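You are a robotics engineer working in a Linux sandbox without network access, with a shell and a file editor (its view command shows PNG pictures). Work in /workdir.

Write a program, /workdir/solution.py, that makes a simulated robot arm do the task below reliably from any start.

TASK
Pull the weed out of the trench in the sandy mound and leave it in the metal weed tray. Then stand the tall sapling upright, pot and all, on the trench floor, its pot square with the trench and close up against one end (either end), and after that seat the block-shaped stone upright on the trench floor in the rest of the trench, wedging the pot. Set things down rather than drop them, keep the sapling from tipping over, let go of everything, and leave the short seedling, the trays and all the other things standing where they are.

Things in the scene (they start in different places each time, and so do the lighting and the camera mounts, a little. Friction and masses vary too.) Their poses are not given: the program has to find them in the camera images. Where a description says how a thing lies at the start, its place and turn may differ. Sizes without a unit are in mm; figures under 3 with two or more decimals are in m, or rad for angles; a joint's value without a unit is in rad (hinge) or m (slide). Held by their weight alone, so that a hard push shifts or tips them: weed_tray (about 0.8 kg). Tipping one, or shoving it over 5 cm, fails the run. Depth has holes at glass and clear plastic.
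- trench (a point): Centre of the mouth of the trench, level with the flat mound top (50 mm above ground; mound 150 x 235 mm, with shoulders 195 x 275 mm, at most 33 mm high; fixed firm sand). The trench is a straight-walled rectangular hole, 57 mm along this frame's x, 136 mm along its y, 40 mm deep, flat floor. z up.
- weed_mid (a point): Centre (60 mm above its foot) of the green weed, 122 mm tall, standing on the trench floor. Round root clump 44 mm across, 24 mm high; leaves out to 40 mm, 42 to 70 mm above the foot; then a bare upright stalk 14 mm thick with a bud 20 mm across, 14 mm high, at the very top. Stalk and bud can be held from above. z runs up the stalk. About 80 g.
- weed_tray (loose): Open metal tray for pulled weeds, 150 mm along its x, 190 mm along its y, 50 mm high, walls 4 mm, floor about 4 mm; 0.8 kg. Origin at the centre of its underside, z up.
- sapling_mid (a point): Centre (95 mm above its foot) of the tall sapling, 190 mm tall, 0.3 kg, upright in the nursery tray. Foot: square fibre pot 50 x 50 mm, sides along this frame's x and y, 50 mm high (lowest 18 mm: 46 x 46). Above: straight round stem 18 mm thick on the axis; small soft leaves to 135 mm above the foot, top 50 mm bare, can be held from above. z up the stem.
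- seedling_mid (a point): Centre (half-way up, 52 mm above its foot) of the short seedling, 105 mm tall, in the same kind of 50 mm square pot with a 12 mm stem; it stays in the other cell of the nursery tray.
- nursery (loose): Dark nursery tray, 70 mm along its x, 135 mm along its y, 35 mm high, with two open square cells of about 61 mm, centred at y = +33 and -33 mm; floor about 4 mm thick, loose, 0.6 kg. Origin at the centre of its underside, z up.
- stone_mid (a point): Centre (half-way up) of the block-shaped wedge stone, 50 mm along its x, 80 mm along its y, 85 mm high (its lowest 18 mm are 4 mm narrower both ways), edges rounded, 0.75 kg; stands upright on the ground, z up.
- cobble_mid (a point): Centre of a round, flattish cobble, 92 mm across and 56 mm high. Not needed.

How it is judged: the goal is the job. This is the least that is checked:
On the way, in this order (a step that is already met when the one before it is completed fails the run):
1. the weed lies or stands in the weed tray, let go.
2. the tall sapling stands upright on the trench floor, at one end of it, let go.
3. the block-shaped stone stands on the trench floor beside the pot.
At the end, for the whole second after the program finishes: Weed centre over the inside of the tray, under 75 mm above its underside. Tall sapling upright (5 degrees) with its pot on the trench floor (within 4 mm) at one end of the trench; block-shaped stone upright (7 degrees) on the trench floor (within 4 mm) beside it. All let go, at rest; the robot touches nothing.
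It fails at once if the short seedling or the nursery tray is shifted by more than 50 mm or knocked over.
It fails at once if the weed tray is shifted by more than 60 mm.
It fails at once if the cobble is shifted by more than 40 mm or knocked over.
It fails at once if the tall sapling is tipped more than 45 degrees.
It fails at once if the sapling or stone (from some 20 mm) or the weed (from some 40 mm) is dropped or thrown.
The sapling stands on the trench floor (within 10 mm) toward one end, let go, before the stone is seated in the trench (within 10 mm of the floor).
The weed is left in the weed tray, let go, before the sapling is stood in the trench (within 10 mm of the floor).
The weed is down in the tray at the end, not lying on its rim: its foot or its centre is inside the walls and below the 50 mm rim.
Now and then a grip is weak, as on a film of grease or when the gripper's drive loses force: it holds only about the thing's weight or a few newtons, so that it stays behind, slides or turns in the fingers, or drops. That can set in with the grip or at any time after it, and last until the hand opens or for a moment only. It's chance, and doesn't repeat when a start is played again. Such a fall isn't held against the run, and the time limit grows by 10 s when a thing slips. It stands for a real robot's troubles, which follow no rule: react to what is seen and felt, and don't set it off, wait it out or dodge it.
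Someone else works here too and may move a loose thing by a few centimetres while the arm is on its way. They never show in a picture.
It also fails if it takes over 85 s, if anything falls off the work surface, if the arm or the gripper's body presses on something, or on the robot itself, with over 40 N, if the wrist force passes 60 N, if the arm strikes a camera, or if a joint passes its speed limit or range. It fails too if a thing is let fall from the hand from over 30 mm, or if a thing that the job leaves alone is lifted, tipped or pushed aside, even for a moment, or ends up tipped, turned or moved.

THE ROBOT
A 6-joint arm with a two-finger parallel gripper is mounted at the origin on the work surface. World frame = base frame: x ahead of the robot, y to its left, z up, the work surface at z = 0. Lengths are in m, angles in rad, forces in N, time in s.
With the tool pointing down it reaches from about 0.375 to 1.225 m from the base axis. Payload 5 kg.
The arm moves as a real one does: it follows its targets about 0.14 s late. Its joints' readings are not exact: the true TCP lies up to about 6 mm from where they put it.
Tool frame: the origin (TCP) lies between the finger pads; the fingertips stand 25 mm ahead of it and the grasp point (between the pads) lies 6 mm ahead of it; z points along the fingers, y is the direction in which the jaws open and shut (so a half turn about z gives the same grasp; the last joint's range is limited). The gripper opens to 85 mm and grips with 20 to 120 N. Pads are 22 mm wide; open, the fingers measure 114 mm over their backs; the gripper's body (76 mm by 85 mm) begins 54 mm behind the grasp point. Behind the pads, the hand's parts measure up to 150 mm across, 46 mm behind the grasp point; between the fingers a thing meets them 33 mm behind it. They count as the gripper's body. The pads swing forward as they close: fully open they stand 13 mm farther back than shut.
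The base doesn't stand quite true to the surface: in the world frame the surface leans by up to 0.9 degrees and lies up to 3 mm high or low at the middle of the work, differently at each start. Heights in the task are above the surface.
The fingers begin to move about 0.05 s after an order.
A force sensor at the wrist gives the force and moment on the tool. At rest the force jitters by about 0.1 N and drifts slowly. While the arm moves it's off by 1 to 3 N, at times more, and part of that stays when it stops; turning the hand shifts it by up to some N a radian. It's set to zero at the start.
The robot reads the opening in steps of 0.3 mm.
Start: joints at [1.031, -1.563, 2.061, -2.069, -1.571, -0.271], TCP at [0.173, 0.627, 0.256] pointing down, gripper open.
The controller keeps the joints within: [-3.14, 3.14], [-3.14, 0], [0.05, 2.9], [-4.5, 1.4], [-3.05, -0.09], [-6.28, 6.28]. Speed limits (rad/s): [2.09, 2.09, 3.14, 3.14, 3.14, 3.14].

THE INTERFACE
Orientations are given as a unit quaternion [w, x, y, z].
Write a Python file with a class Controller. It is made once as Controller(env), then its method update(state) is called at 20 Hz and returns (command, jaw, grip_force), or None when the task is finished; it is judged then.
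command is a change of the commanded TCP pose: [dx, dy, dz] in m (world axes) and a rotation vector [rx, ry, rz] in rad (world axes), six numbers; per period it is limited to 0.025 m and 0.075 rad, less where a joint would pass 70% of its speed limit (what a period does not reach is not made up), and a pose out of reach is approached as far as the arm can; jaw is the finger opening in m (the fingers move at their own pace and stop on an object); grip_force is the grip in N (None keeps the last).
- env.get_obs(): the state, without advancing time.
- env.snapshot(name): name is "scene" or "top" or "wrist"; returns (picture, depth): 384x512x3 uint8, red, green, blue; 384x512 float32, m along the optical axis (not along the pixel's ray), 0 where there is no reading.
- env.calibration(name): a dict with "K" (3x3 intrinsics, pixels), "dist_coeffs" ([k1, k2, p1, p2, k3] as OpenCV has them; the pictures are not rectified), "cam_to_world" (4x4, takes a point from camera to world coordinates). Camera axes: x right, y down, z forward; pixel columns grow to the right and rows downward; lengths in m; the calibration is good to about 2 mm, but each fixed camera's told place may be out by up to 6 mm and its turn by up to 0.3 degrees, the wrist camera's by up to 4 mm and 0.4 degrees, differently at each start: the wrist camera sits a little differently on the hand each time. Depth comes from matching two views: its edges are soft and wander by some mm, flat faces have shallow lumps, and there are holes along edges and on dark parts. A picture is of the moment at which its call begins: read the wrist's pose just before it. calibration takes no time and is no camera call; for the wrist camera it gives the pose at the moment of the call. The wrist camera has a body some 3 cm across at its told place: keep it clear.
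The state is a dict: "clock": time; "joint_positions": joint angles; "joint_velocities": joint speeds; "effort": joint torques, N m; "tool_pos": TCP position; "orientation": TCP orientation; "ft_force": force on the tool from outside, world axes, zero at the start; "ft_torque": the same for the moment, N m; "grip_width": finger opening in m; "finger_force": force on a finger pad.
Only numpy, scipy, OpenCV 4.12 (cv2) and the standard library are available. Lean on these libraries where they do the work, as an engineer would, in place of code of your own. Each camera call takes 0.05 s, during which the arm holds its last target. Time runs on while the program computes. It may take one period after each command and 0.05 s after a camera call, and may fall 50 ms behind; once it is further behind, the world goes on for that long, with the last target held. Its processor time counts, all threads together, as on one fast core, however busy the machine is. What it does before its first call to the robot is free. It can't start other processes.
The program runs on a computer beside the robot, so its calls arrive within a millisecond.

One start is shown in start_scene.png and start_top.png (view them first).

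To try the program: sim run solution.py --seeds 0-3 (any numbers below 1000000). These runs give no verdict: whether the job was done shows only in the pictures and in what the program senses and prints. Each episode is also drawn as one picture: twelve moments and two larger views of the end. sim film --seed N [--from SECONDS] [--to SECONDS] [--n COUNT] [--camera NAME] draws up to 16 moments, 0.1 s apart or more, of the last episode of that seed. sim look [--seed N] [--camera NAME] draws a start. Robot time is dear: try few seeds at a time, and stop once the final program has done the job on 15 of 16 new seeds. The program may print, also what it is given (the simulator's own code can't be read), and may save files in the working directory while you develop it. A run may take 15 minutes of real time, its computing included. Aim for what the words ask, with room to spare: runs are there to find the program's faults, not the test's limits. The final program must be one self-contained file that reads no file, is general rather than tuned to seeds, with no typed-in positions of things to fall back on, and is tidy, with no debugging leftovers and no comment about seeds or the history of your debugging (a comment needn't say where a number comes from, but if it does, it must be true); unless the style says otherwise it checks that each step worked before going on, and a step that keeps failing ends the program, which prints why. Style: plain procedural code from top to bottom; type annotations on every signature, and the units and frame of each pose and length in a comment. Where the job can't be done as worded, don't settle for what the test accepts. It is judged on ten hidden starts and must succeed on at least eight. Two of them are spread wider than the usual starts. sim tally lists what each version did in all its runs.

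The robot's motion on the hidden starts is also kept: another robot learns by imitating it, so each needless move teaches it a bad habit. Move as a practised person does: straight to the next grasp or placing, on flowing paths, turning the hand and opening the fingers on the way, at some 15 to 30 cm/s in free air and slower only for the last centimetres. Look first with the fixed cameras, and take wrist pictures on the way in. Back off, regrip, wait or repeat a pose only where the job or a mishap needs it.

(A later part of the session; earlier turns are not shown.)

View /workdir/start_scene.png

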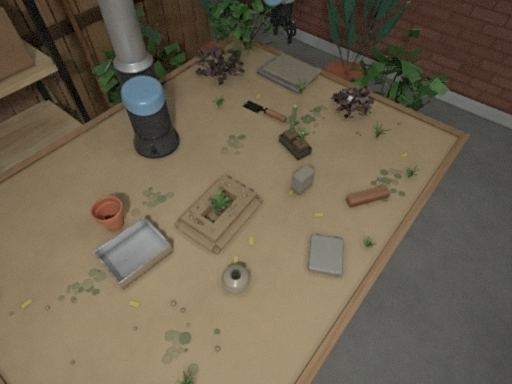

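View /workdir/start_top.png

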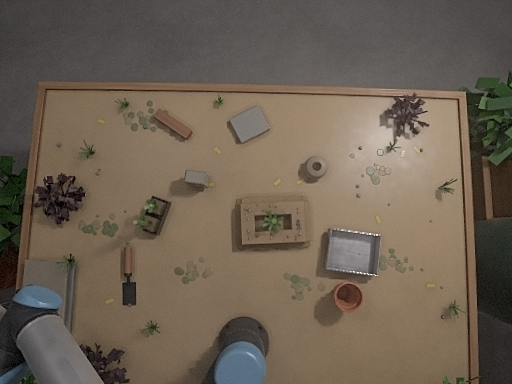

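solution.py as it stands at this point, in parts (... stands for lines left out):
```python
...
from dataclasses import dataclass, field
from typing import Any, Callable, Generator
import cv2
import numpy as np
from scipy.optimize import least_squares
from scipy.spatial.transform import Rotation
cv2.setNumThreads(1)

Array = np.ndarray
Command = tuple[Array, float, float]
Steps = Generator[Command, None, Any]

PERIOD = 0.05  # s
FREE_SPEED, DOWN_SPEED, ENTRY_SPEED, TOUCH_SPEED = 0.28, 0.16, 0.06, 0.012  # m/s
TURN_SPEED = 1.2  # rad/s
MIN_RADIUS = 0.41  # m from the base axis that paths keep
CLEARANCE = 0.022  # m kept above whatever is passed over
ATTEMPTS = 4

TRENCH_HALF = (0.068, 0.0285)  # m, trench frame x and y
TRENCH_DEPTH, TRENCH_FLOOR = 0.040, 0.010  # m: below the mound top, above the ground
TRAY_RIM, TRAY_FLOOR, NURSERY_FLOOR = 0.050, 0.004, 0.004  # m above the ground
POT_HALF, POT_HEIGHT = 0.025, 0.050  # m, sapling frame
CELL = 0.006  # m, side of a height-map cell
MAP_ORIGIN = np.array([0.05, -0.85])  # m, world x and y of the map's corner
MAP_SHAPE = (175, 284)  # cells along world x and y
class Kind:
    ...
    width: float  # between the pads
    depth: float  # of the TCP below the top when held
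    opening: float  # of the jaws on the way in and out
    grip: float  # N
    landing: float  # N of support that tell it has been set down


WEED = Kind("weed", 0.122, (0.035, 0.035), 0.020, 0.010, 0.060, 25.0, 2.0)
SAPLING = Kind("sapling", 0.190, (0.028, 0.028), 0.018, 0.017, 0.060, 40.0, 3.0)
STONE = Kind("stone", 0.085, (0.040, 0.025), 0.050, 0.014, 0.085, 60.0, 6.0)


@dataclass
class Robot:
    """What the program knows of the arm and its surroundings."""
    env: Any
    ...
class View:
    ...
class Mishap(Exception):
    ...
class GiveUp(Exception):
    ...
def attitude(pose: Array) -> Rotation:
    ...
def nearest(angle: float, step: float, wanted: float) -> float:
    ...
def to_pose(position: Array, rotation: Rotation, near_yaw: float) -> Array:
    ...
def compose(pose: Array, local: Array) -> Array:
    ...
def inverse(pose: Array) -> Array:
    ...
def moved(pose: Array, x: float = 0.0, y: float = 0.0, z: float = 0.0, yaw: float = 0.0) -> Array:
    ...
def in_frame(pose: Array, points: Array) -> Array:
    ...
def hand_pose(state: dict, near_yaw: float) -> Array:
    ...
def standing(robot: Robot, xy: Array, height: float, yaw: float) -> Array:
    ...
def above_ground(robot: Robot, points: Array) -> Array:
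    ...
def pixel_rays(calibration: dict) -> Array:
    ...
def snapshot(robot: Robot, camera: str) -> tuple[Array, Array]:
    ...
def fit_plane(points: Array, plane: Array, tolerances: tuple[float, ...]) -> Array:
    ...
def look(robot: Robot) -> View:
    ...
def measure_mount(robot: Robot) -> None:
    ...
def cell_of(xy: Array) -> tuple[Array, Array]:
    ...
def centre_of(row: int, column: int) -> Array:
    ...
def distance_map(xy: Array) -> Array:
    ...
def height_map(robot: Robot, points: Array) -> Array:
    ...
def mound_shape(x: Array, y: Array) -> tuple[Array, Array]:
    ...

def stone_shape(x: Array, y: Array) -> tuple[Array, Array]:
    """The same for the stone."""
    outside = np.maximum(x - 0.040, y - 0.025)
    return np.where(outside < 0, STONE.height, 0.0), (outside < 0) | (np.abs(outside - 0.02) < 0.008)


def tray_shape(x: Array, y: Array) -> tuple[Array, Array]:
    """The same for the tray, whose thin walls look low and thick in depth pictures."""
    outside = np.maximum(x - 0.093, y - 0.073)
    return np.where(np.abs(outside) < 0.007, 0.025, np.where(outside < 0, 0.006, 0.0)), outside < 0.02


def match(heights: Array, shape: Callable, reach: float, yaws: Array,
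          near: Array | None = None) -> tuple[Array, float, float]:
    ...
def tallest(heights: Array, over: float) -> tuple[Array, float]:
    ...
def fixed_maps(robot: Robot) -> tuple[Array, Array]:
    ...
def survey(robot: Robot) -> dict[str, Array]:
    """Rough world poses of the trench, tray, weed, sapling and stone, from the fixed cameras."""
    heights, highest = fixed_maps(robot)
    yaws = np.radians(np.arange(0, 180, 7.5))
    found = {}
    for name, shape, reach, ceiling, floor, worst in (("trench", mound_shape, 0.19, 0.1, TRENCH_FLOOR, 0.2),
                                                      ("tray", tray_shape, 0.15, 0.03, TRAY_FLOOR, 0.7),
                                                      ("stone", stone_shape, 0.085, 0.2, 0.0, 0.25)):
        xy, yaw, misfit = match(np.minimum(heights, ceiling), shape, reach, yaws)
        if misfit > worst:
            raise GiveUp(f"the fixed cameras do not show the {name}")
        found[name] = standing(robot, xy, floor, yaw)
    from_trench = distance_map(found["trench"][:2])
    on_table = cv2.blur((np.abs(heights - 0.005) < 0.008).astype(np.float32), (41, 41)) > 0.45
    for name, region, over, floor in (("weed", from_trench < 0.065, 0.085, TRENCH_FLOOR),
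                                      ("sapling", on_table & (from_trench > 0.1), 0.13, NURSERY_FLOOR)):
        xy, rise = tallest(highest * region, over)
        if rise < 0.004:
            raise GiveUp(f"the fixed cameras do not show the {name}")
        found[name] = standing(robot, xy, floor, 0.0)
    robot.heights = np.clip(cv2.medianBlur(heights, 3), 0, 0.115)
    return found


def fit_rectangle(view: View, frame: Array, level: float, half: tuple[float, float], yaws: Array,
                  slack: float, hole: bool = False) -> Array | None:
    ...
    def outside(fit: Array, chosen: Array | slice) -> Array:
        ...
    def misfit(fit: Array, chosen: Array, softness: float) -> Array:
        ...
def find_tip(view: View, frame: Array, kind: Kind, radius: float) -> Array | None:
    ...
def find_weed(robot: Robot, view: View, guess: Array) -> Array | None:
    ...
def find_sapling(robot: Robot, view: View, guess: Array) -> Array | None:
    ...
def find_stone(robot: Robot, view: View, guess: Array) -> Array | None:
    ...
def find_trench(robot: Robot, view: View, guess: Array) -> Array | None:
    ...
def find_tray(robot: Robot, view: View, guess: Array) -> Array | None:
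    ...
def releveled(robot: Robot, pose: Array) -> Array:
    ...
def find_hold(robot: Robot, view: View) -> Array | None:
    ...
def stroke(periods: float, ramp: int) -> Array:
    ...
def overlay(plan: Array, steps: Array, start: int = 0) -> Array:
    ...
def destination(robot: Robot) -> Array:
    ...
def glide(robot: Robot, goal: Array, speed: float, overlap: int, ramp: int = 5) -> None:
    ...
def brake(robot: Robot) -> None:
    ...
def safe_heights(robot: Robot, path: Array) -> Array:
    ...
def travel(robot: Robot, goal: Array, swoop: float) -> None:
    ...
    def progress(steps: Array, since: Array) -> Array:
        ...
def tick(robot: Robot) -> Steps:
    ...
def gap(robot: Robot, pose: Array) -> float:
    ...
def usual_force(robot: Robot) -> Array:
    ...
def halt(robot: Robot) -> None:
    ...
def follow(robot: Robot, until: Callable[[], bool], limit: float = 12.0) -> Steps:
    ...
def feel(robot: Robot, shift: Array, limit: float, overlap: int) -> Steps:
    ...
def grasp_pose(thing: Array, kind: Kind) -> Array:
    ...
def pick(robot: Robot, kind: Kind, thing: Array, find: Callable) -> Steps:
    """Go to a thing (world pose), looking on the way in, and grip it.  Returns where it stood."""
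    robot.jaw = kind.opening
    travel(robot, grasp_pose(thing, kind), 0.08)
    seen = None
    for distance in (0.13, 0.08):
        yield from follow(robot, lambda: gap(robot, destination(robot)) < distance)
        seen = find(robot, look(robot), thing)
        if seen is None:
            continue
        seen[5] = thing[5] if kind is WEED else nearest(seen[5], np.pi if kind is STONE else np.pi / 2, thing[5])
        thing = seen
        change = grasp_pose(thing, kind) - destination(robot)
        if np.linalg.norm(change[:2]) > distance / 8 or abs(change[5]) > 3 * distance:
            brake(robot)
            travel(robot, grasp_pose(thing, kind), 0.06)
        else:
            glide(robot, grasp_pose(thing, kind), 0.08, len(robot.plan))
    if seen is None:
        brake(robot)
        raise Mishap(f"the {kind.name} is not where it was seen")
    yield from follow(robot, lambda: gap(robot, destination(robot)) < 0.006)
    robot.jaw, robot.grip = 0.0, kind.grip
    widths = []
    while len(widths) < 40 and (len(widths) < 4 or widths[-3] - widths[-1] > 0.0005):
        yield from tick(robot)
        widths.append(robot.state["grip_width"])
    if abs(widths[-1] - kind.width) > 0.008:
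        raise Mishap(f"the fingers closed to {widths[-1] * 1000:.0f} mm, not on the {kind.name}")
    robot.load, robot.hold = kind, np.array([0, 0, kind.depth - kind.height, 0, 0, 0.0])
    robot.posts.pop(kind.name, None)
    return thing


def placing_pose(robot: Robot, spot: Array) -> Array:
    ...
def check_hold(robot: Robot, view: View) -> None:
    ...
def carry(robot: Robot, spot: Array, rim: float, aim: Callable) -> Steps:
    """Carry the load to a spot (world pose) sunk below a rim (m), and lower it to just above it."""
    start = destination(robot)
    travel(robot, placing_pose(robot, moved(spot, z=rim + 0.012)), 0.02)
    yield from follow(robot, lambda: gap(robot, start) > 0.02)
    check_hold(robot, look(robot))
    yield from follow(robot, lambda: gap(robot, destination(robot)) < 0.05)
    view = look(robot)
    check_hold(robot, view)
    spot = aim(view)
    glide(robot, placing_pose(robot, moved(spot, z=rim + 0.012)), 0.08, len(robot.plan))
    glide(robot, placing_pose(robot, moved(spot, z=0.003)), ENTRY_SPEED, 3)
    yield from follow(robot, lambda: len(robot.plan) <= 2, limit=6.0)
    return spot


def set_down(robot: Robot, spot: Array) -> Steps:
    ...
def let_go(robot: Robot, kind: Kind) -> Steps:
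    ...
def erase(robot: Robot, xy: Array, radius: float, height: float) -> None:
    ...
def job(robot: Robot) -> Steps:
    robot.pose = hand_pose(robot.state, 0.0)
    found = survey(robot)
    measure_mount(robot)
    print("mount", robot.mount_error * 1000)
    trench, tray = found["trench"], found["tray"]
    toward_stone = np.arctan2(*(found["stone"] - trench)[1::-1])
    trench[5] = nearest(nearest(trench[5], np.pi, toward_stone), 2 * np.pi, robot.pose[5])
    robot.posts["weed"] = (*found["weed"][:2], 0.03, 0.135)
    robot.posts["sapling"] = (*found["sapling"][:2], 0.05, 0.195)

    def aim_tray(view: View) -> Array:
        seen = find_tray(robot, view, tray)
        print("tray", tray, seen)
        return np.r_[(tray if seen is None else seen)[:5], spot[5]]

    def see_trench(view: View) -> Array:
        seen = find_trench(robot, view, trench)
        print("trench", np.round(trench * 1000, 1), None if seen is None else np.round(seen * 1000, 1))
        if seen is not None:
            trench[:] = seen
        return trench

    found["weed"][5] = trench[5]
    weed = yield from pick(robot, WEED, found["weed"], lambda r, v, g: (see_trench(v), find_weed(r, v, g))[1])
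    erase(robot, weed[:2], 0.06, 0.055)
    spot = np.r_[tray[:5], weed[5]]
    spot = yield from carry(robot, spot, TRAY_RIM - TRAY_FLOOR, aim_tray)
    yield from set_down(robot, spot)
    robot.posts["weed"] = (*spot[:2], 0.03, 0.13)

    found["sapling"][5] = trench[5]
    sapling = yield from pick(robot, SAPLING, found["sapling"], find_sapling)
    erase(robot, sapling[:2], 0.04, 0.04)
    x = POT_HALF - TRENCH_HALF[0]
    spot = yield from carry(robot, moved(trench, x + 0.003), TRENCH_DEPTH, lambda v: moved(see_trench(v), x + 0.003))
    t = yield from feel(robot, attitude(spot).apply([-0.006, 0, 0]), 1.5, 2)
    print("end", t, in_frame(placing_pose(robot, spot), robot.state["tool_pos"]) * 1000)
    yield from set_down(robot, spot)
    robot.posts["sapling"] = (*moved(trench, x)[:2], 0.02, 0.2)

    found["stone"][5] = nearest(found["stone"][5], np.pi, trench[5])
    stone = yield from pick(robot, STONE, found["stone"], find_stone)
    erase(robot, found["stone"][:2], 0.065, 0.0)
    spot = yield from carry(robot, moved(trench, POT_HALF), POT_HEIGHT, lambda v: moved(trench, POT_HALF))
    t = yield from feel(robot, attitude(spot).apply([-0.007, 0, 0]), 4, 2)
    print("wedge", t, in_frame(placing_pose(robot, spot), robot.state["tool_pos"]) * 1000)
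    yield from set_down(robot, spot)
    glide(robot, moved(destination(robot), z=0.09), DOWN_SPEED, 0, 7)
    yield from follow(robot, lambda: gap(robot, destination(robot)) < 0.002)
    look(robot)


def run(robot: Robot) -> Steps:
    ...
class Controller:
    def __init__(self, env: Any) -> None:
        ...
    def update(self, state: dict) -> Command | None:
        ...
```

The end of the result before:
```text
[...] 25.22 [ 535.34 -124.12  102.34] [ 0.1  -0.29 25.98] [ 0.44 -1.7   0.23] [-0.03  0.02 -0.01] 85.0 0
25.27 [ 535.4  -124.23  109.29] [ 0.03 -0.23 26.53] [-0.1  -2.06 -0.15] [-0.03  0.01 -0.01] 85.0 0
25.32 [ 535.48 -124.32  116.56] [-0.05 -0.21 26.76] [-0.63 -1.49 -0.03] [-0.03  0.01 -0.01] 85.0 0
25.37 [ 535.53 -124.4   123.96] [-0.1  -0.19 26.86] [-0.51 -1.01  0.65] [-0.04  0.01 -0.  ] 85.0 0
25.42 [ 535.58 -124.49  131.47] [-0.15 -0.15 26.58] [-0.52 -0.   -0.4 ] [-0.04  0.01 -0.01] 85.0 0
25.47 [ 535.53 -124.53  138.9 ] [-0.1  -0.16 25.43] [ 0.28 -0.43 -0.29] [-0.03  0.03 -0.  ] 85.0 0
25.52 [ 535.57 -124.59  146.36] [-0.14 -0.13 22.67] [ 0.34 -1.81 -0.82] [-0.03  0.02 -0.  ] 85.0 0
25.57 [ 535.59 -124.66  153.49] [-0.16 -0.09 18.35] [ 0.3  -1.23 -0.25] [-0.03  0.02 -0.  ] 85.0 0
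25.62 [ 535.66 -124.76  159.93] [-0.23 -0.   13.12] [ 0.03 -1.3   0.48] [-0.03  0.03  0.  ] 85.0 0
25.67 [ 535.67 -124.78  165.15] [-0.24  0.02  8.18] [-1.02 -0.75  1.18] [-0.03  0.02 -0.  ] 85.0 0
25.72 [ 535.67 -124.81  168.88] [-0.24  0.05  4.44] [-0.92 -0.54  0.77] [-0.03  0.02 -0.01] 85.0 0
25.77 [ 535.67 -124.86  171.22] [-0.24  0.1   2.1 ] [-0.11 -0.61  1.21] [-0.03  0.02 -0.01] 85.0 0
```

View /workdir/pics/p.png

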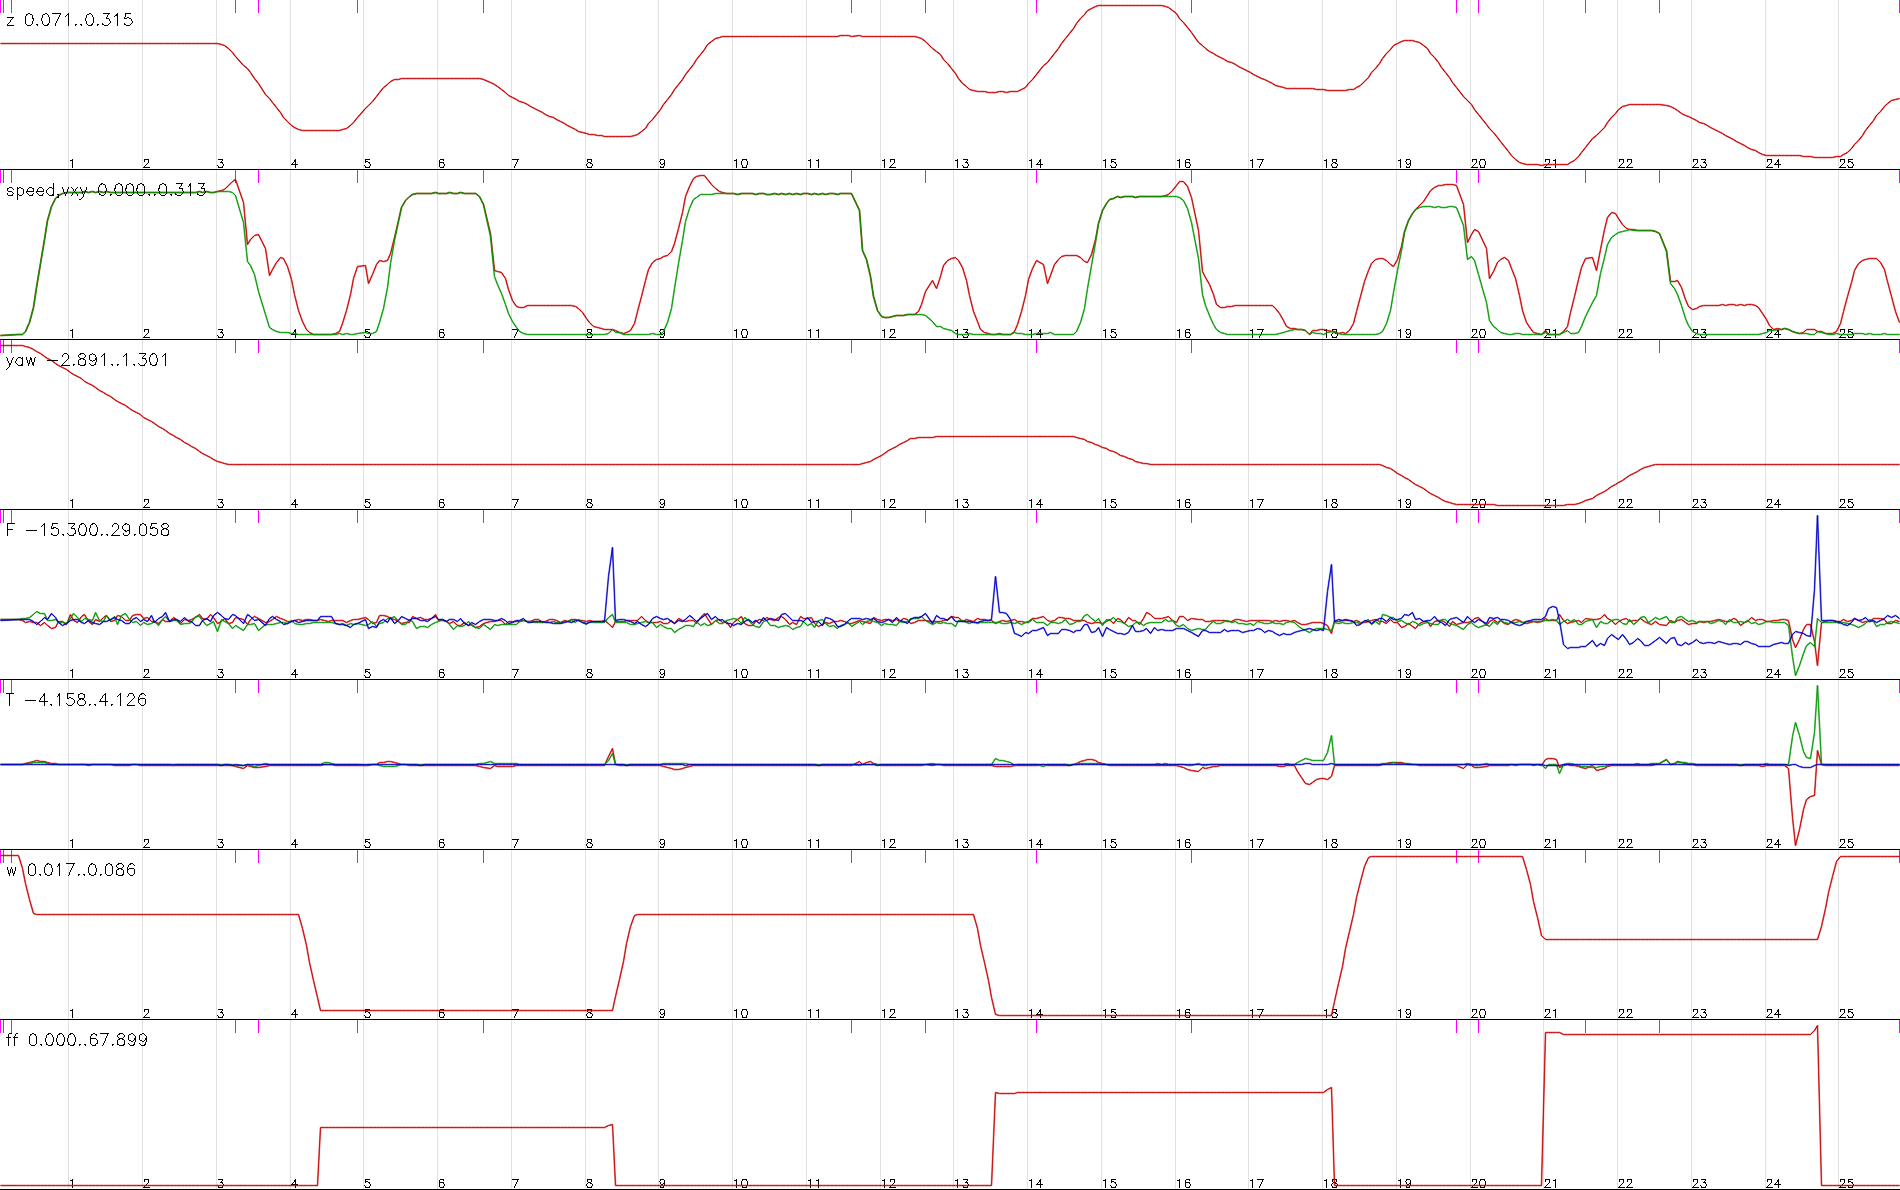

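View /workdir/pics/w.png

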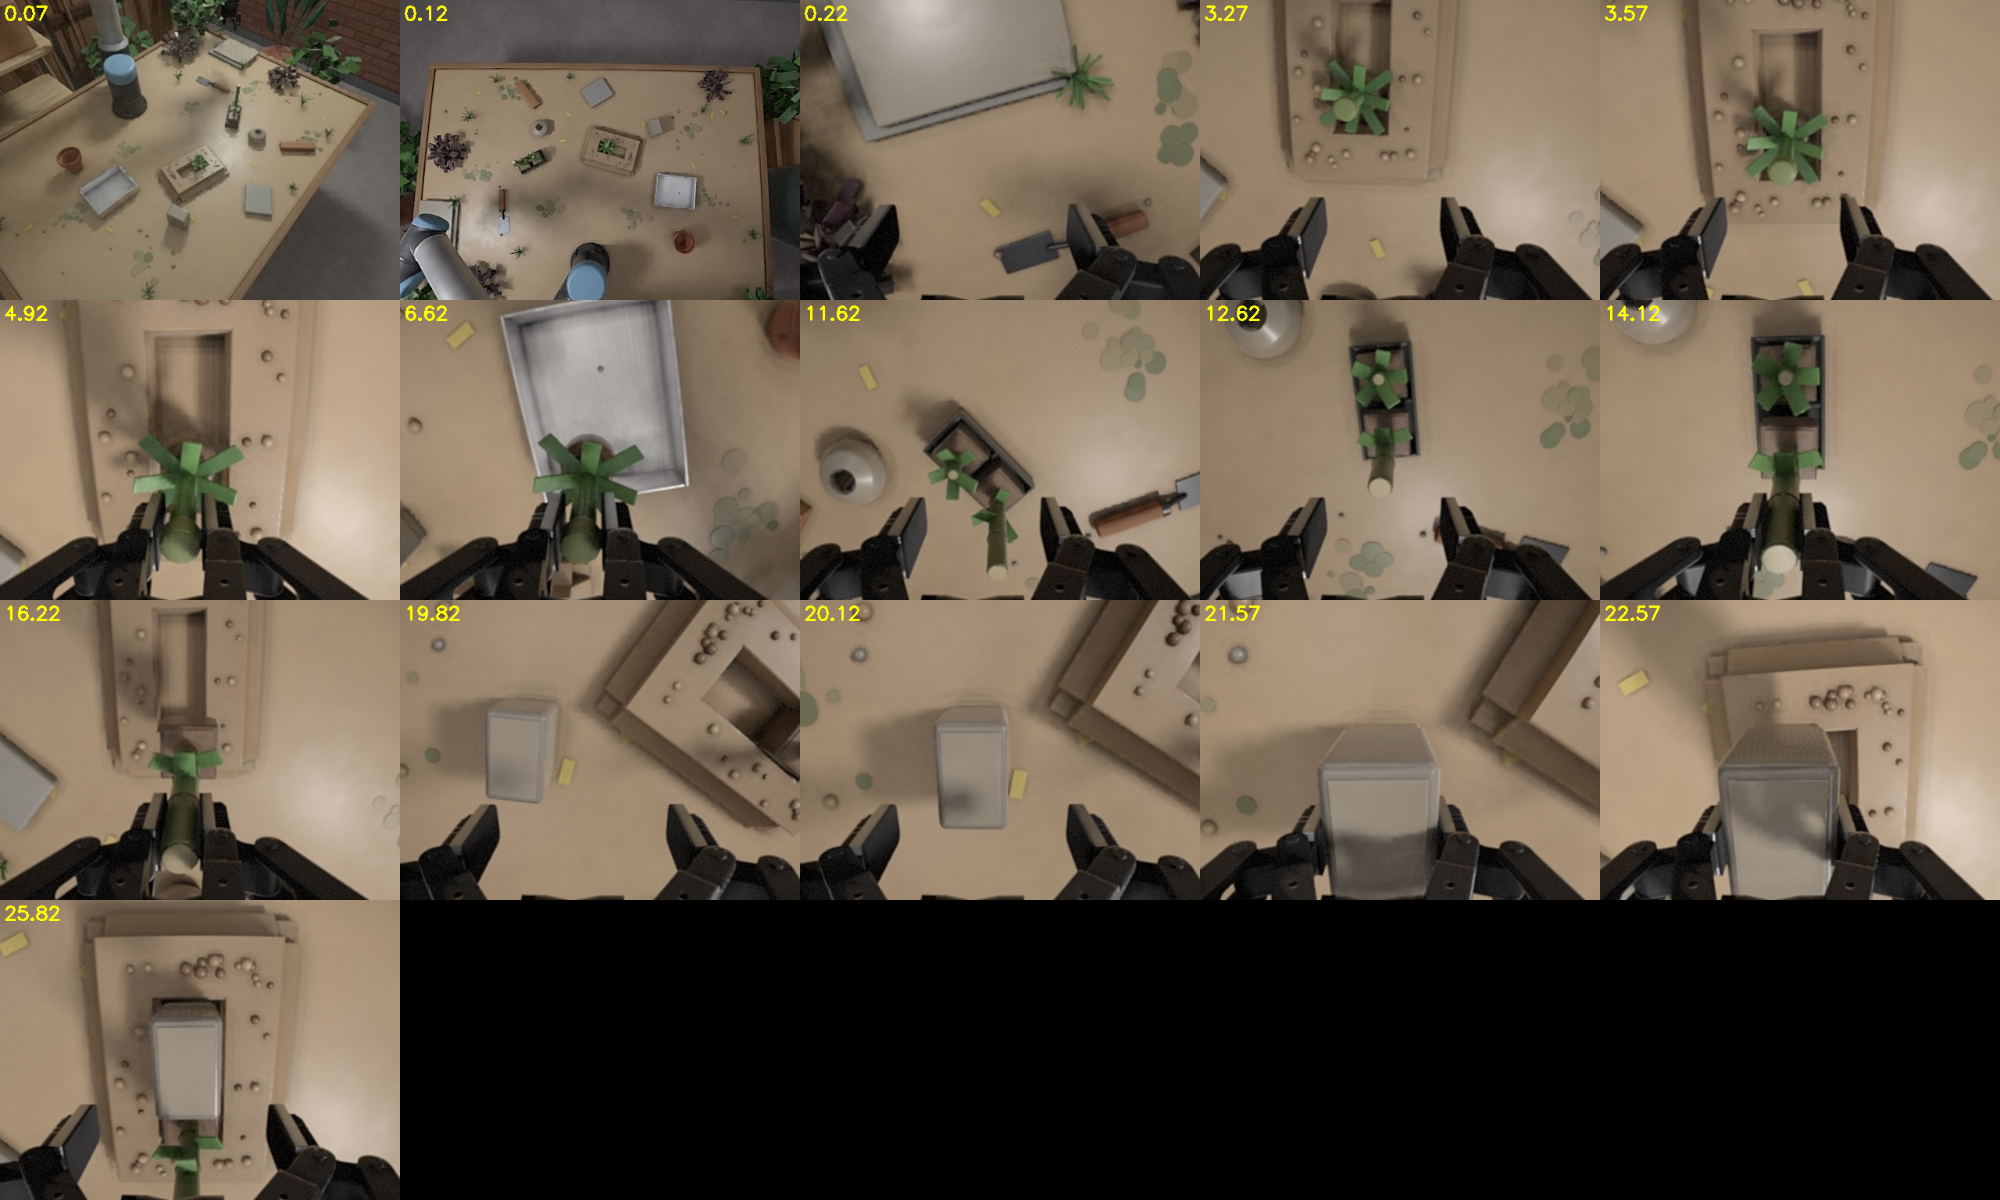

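```bash
cd /workdir; python3 - <<'E'
s=open('solution.py').read()
s=s.replace("0.28, 0.16, 0.06, 0.012","0.28, 0.17, 0.07, 0.008")
s=s.replace("0.060, 25.0, 2.0)","0.060, 20.0, 2.0)").replace("0.060, 40.0, 3.0)","0.060, 30.0, 3.0)").replace("0.085, 60.0, 6.0)","0.085, 35.0, 6.0)")
s=s.replace('''def tray_shape(''','''def nursery_shape(x: Array, y: Array) -> tuple[Array, Array]:
    """The same for the nursery tray, up to its rim."""
    outside = np.maximum(x - 0.068, y - 0.036)
    return np.where(outside < 0, 0.03, 0.0), outside < 0.02


def tray_shape(''')
s=s.replace('''    robot.heights = np.clip(''','''    around = np.where(distance_map(found["sapling"][:2]) < 0.125, np.minimum(heights, 0.03), 0)
    found["sapling"][5] = match(around, nursery_shape, 0.105, yaws, found["sapling"][:2])[1]
    robot.heights = np.clip(''')
s=s.replace('''found["sapling"][5] = trench[5]''','''found["sapling"][5] = nearest(found["sapling"][5], np.pi / 2, trench[5])''')
s=s.replace("moved(spot, z=0.003)), ENTRY_SPEED, 3)","moved(spot, z=0.002)), DOWN_SPEED if robot.load is WEED else ENTRY_SPEED, 4)")
s=s.replace('''        seen = find(robot, look(robot), thing)
''','''        seen = find(robot, look(robot), thing)
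        print("see", kind.name, round(robot.state["clock"], 2), None if seen is None else (seen - thing)[[0, 1, 2, 5]] * 1000)
''')
open('solution.py','w').write(s)
E
cat solution.py devtail.py > dev.py; sim run dev.py --seeds 2-9 | grep -v -E "trench \[|mount|drawn"
```

```text
seed 2: ran (24.72 s, 0.12 s of it while the program computed)
  peaks (forces smoothed over 0.04 s; joint_speed as a share of its limit): {'wrist_N': 9.98, 'joint_speed': 0.43}; upsets: ['wedge_stone was moved 19 mm at 7.5 s']
  printed:
    see weed 3.27 [-5.3   -8.843  0.338  0.   ]
    see weed 3.52 [ 0.834 -0.653  0.42   0.   ]
    hold 4.925 [  -3.4    0.  -111.8    0.     0.     0. ]
    hold 6.775 [  -3.4    0.  -111.8    0.     0.     0. ]
    tray [ 0.425 -0.313 -0.004  0.012 -0.001  1.571] [ 0.419 -0.313 -0.002  0.013  0.006  1.571]
    landed True [-0.028  0.031 -0.274]
    see sapling 10.53 [ -5.557 -15.06    1.314 -35.966]
    see sapling 10.82 [ 6.927  4.711 -0.334 -1.332]
    hold 12.325 [  -0.6   -0.1 -172.9   -0.    -0.     1.9]
    hold 14.325 [  -0.4   -0.1 -173.    -0.     0.    18.5]
    end True [-2.122 -0.152  1.816]
    landed True [-2.073 -0.196  0.91 ]
    see stone 17.77 [ 9.269 -8.803  2.145 43.785]
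    see stone 18.02 [-0.081 -0.345 -0.007 -1.757]
    hold 19.475 [ -1.4   0.  -70.9   0.    0.1   0. ]
    hold 20.375 [ -1.3   0.  -74.3   0.    0.5   0. ]
    wedge True [-3.686 -0.448  1.494]
    landed True [-3.614 -0.402  1.239]
    dump data/r30172.pkl
seed 3: ran (16.32 s, 0.12 s of it while the program computed)
  peaks (forces smoothed over 0.04 s; joint_speed as a share of its limit): {'wrist_N': 33.23, 'joint_speed': 0.31}; upsets: ['wedge_stone was moved 25 mm at 11.0 s']
  printed:
    see weed 3.33 [-0.075  2.764 -3.154  0.   ]
    see weed 3.62 [ 0.373 -0.942  0.177  0.   ]
    hold 4.975 [  -3.    0. -112.    0.    0.    0.]
    hold 6.725 [  -3.2    0.  -112.     0.     0.     0. ]
    tray [ 0.353 -0.409  0.003 -0.    -0.012  1.702] [ 0.353 -0.409 -0.001  0.006 -0.007  1.702]
    landed True [-0.082 -0.042 -1.045]
    see sapling 10.82 [ -1.151  -6.64   -1.455 -83.663]
    see sapling 11.18 [ 1.314  1.115  0.174 11.605]
    hold 12.625 [   0.     0.5 -172.9    0.     0.     4.2]
    hold 14.425 [   2.2    0.7 -173.3    0.     0.   -16.8]
    Stopped: the hand ran into something
    dump data/r72219.pkl
seed 4: ran (14.17 s, 0.12 s of it while the program computed)
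  peaks (forces smoothed over 0.04 s; joint_speed as a share of its limit): {'wrist_N': 8.42, 'joint_speed': 0.29}
  printed:
    see weed 3.17 [-1.409 -6.775  1.089 -0.   ]
    see weed 3.42 [ 0.293 -0.623  0.055 -0.   ]
    hold 4.825 [  -2.9    0.  -111.9    0.     0.     0. ]
    hold 6.475 [  -3.1    0.  -112.9    0.     0.     0. ]
    tray [ 0.527  0.431 -0.    -0.001  0.01   1.571] [ 0.521  0.419  0.    -0.004  0.011  1.571]
    landed True [ 0.017 -0.001  0.595]
    see sapling 10.82 [  1.952  -2.327   2.596 -28.215]
    see sapling 11.18 [-0.895 -1.197  0.185 -1.368]
    hold 12.625 [  -0.6    0.9 -194.2   -0.     0.    -2.8]
    Stopped: the sapling slipped out of the fingers
    dump data/r54240.pkl
seed 5: ran (25.52 s, 0.12 s of it while the program computed)
  peaks (forces smoothed over 0.04 s; joint_speed as a share of its limit): {'wrist_N': 20.25, 'joint_speed': 0.39}
  printed:
    see weed 3.08 [-1.973  2.103  1.361  0.   ]
    see weed 3.33 [ 0.074 -0.536  0.064  0.   ]
    hold 4.725 [  -3.1    0.  -111.5    0.     0.     0. ]
    hold 6.475 [  -3.1    0.  -111.6    0.     0.     0. ]
    tray [ 0.395 -0.247 -0.005  0.012  0.001  1.702] [ 0.389 -0.247 -0.004  0.013  0.007  1.702]
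    landed True [0.102 0.078 0.21 ]
    see sapling 10.28 [  0.214 -26.22    4.579 -80.528]
    see sapling 10.47 [ 2.022 16.9   -2.832 26.422]
    hold 12.475 [  -1.8    0.5 -172.5   -0.    -0.    -1.5]
    hold 13.875 [  -1.7    0.2 -172.5   -0.     0.     4. ]
    end True [-3.566 -0.136  1.795]
    landed True [-3.704 -0.108  1.576]
    see stone 18.02 [ -0.337  -0.981   1.985 -63.25 ]
    see stone 18.23 [ 0.052 -0.452  0.113  1.698]
    hold 19.675 [ -1.4   0.  -70.6   0.   -1.2   0. ]
    hold 21.075 [ -1.5   0.  -70.6   0.    0.7   0. ]
    wedge True [-4.47  -0.062  1.905]
    landed True [-4.331  0.079  1.839]
    dump data/r57075.pkl
seed 6: ran (6.22 s, 0.12 s of it while the program computed)
  peaks (forces smoothed over 0.04 s; joint_speed as a share of its limit): {'wrist_N': 2.5, 'joint_speed': 0.32}
  printed:
    see weed 3.08 [-0.37  -4.277  3.467  0.   ]
    see weed 3.33 [ 0.362 -1.048 -0.033  0.   ]
    hold 4.725 [  -3.3    0.  -132.3    0.     0.     0. ]
    Stopped: the weed slipped out of the fingers
    dump data/r65473.pkl
seed 7: ran (24.77 s, 0.12 s of it while the program computed)
  peaks (forces smoothed over 0.04 s; joint_speed as a share of its limit): {'wrist_N': 26.66, 'joint_speed': 0.34}
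  printed:
    see weed 3.08 [-0.183 -6.787 -8.046  0.   ]
    see weed 3.38 [ 0.266 -0.776  0.415  0.   ]
    hold 4.725 [  -3.     0.  -111.5    0.     0.     0. ]
    hold 6.625 [  -3.1    0.  -111.5    0.     0.     0. ]
    tray [ 0.353  0.353  0.014  0.011 -0.009  1.571] [ 0.359  0.353  0.007  0.012 -0.002  1.571]
    landed True [ 0.08  -0.082  0.57 ]
    see sapling 10.57 [  1.818   1.276  -6.945 -69.896]
    see sapling 10.97 [-0.96  -0.856  0.523 50.402]
    hold 12.375 [   0.1    0.5 -172.7    0.     0.   -12.4]
    hold 13.975 [   0.1    0.4 -172.7    0.     0.     9.4]
    end True [-3.115 -0.229  1.772]
    landed True [-3.269 -0.229  1.564]
    see stone 17.62 None
    see stone 17.93 [ 0.555 -1.49  -5.797 59.196]
    hold 19.275 [ -1.2   0.  -72.1   0.    1.1   0. ]
    hold 20.275 [ -1.3   0.  -72.    0.    1.9   0. ]
    wedge True [-4.348  0.202  2.217]
    landed True [-4.137  0.428  2.06 ]
    dump data/r12161.pkl
seed 8: ran (24.97 s, 0.12 s of it while the program computed)
  peaks (forces smoothed over 0.04 s; joint_speed as a share of its limit): {'wrist_N': 13.63, 'joint_speed': 0.48}; upsets: ['wedge_stone was moved 16 mm at 17.5 s']
  printed:
    see weed 2.92 [-2.173  1.478  0.047  0.   ]
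    see weed 3.17 [ 0.154 -0.838  0.159 -0.   ]
    hold 4.575 [  -3.3    0.  -111.5    0.     0.     0. ]
    hold 6.375 [  -3.3    0.  -111.5    0.     0.     0. ]
    tray [ 0.377 -0.373  0.004 -0.004  0.008  1.571] [ 0.377 -0.367  0.003  0.002  0.014  1.571]
    landed True [0.091 0.008 0.163]
    see sapling 10.43 [ -0.443  -8.42    1.199 -24.276]
    see sapling 10.78 [ 1.673 -0.084  0.194 21.945]
    hold 12.225 [  -1.3   -0.  -172.4   -0.    -0.    -6.4]
    hold 13.825 [  -1.     0.  -172.4   -0.     0.   -16.6]
    end True [-2.305 -0.114  1.811]
    landed True [-2.439 -0.064  1.642]
    see stone 17.57 [-0.31  20.341  0.413 36.823]
    see stone 17.93 [ 0.316  0.092  0.08  -7.224]
    hold 19.475 [ -1.    0.  -70.7   0.   -1.3   0. ]
    hold 20.675 [ -1.2   0.  -70.7   0.    1.6   0. ]
    wedge True [-3.354 -0.011  1.956]
    landed True [-3.277  0.027  1.839]
    dump data/r80810.pkl
seed 9: ran (24.52 s, 0.12 s of it while the program computed)
  peaks (forces smoothed over 0.04 s; joint_speed as a share of its limit): {'wrist_N': 11.34, 'joint_speed': 0.31}; upsets: ['wedge_stone was moved 22 mm at 16.8 s']
  printed:
    see weed 2.98 [-1.955 -5.073  0.855  0.   ]
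    see weed 3.23 [-0.167 -0.126 -0.031  0.   ]
    hold 4.625 [  -4.1    0.  -111.9    0.     0.     0. ]
    hold 6.275 [  -4.     0.  -111.9    0.     0.     0. ]
    tray [ 0.521 -0.295  0.003 -0.007  0.009  1.702] None
    landed True [0.161 0.034 0.516]
    see sapling 9.57 [ -4.843 -10.04    3.333 -86.823]
    see sapling 9.93 [ 0.219  1.039 -0.485 30.84 ]
    hold 11.375 [  -0.6    0.2 -173.3    0.    -0.   -22.6]
    hold 12.925 [  -0.5    0.1 -173.3    0.     0.   -13.8]
    end True [-4.143  0.199  1.752]
    landed True [-3.967  0.162 -0.158]
    see stone 16.88 [-22.287 -23.382   3.391  34.38 ]
    see stone 17.32 [-0.197  0.326 -0.223  3.228]
    hold 18.875 [ -1.9   0.  -71.3   0.   -0.2   0. ]
    hold 19.825 [ -2.    0.  -71.2   0.    0.9   0. ]
    wedge True [-5.082  0.482  1.48 ]
    landed True [-4.825  0.815 -0.069]
    dump data/r50538.pkl
8 run
```

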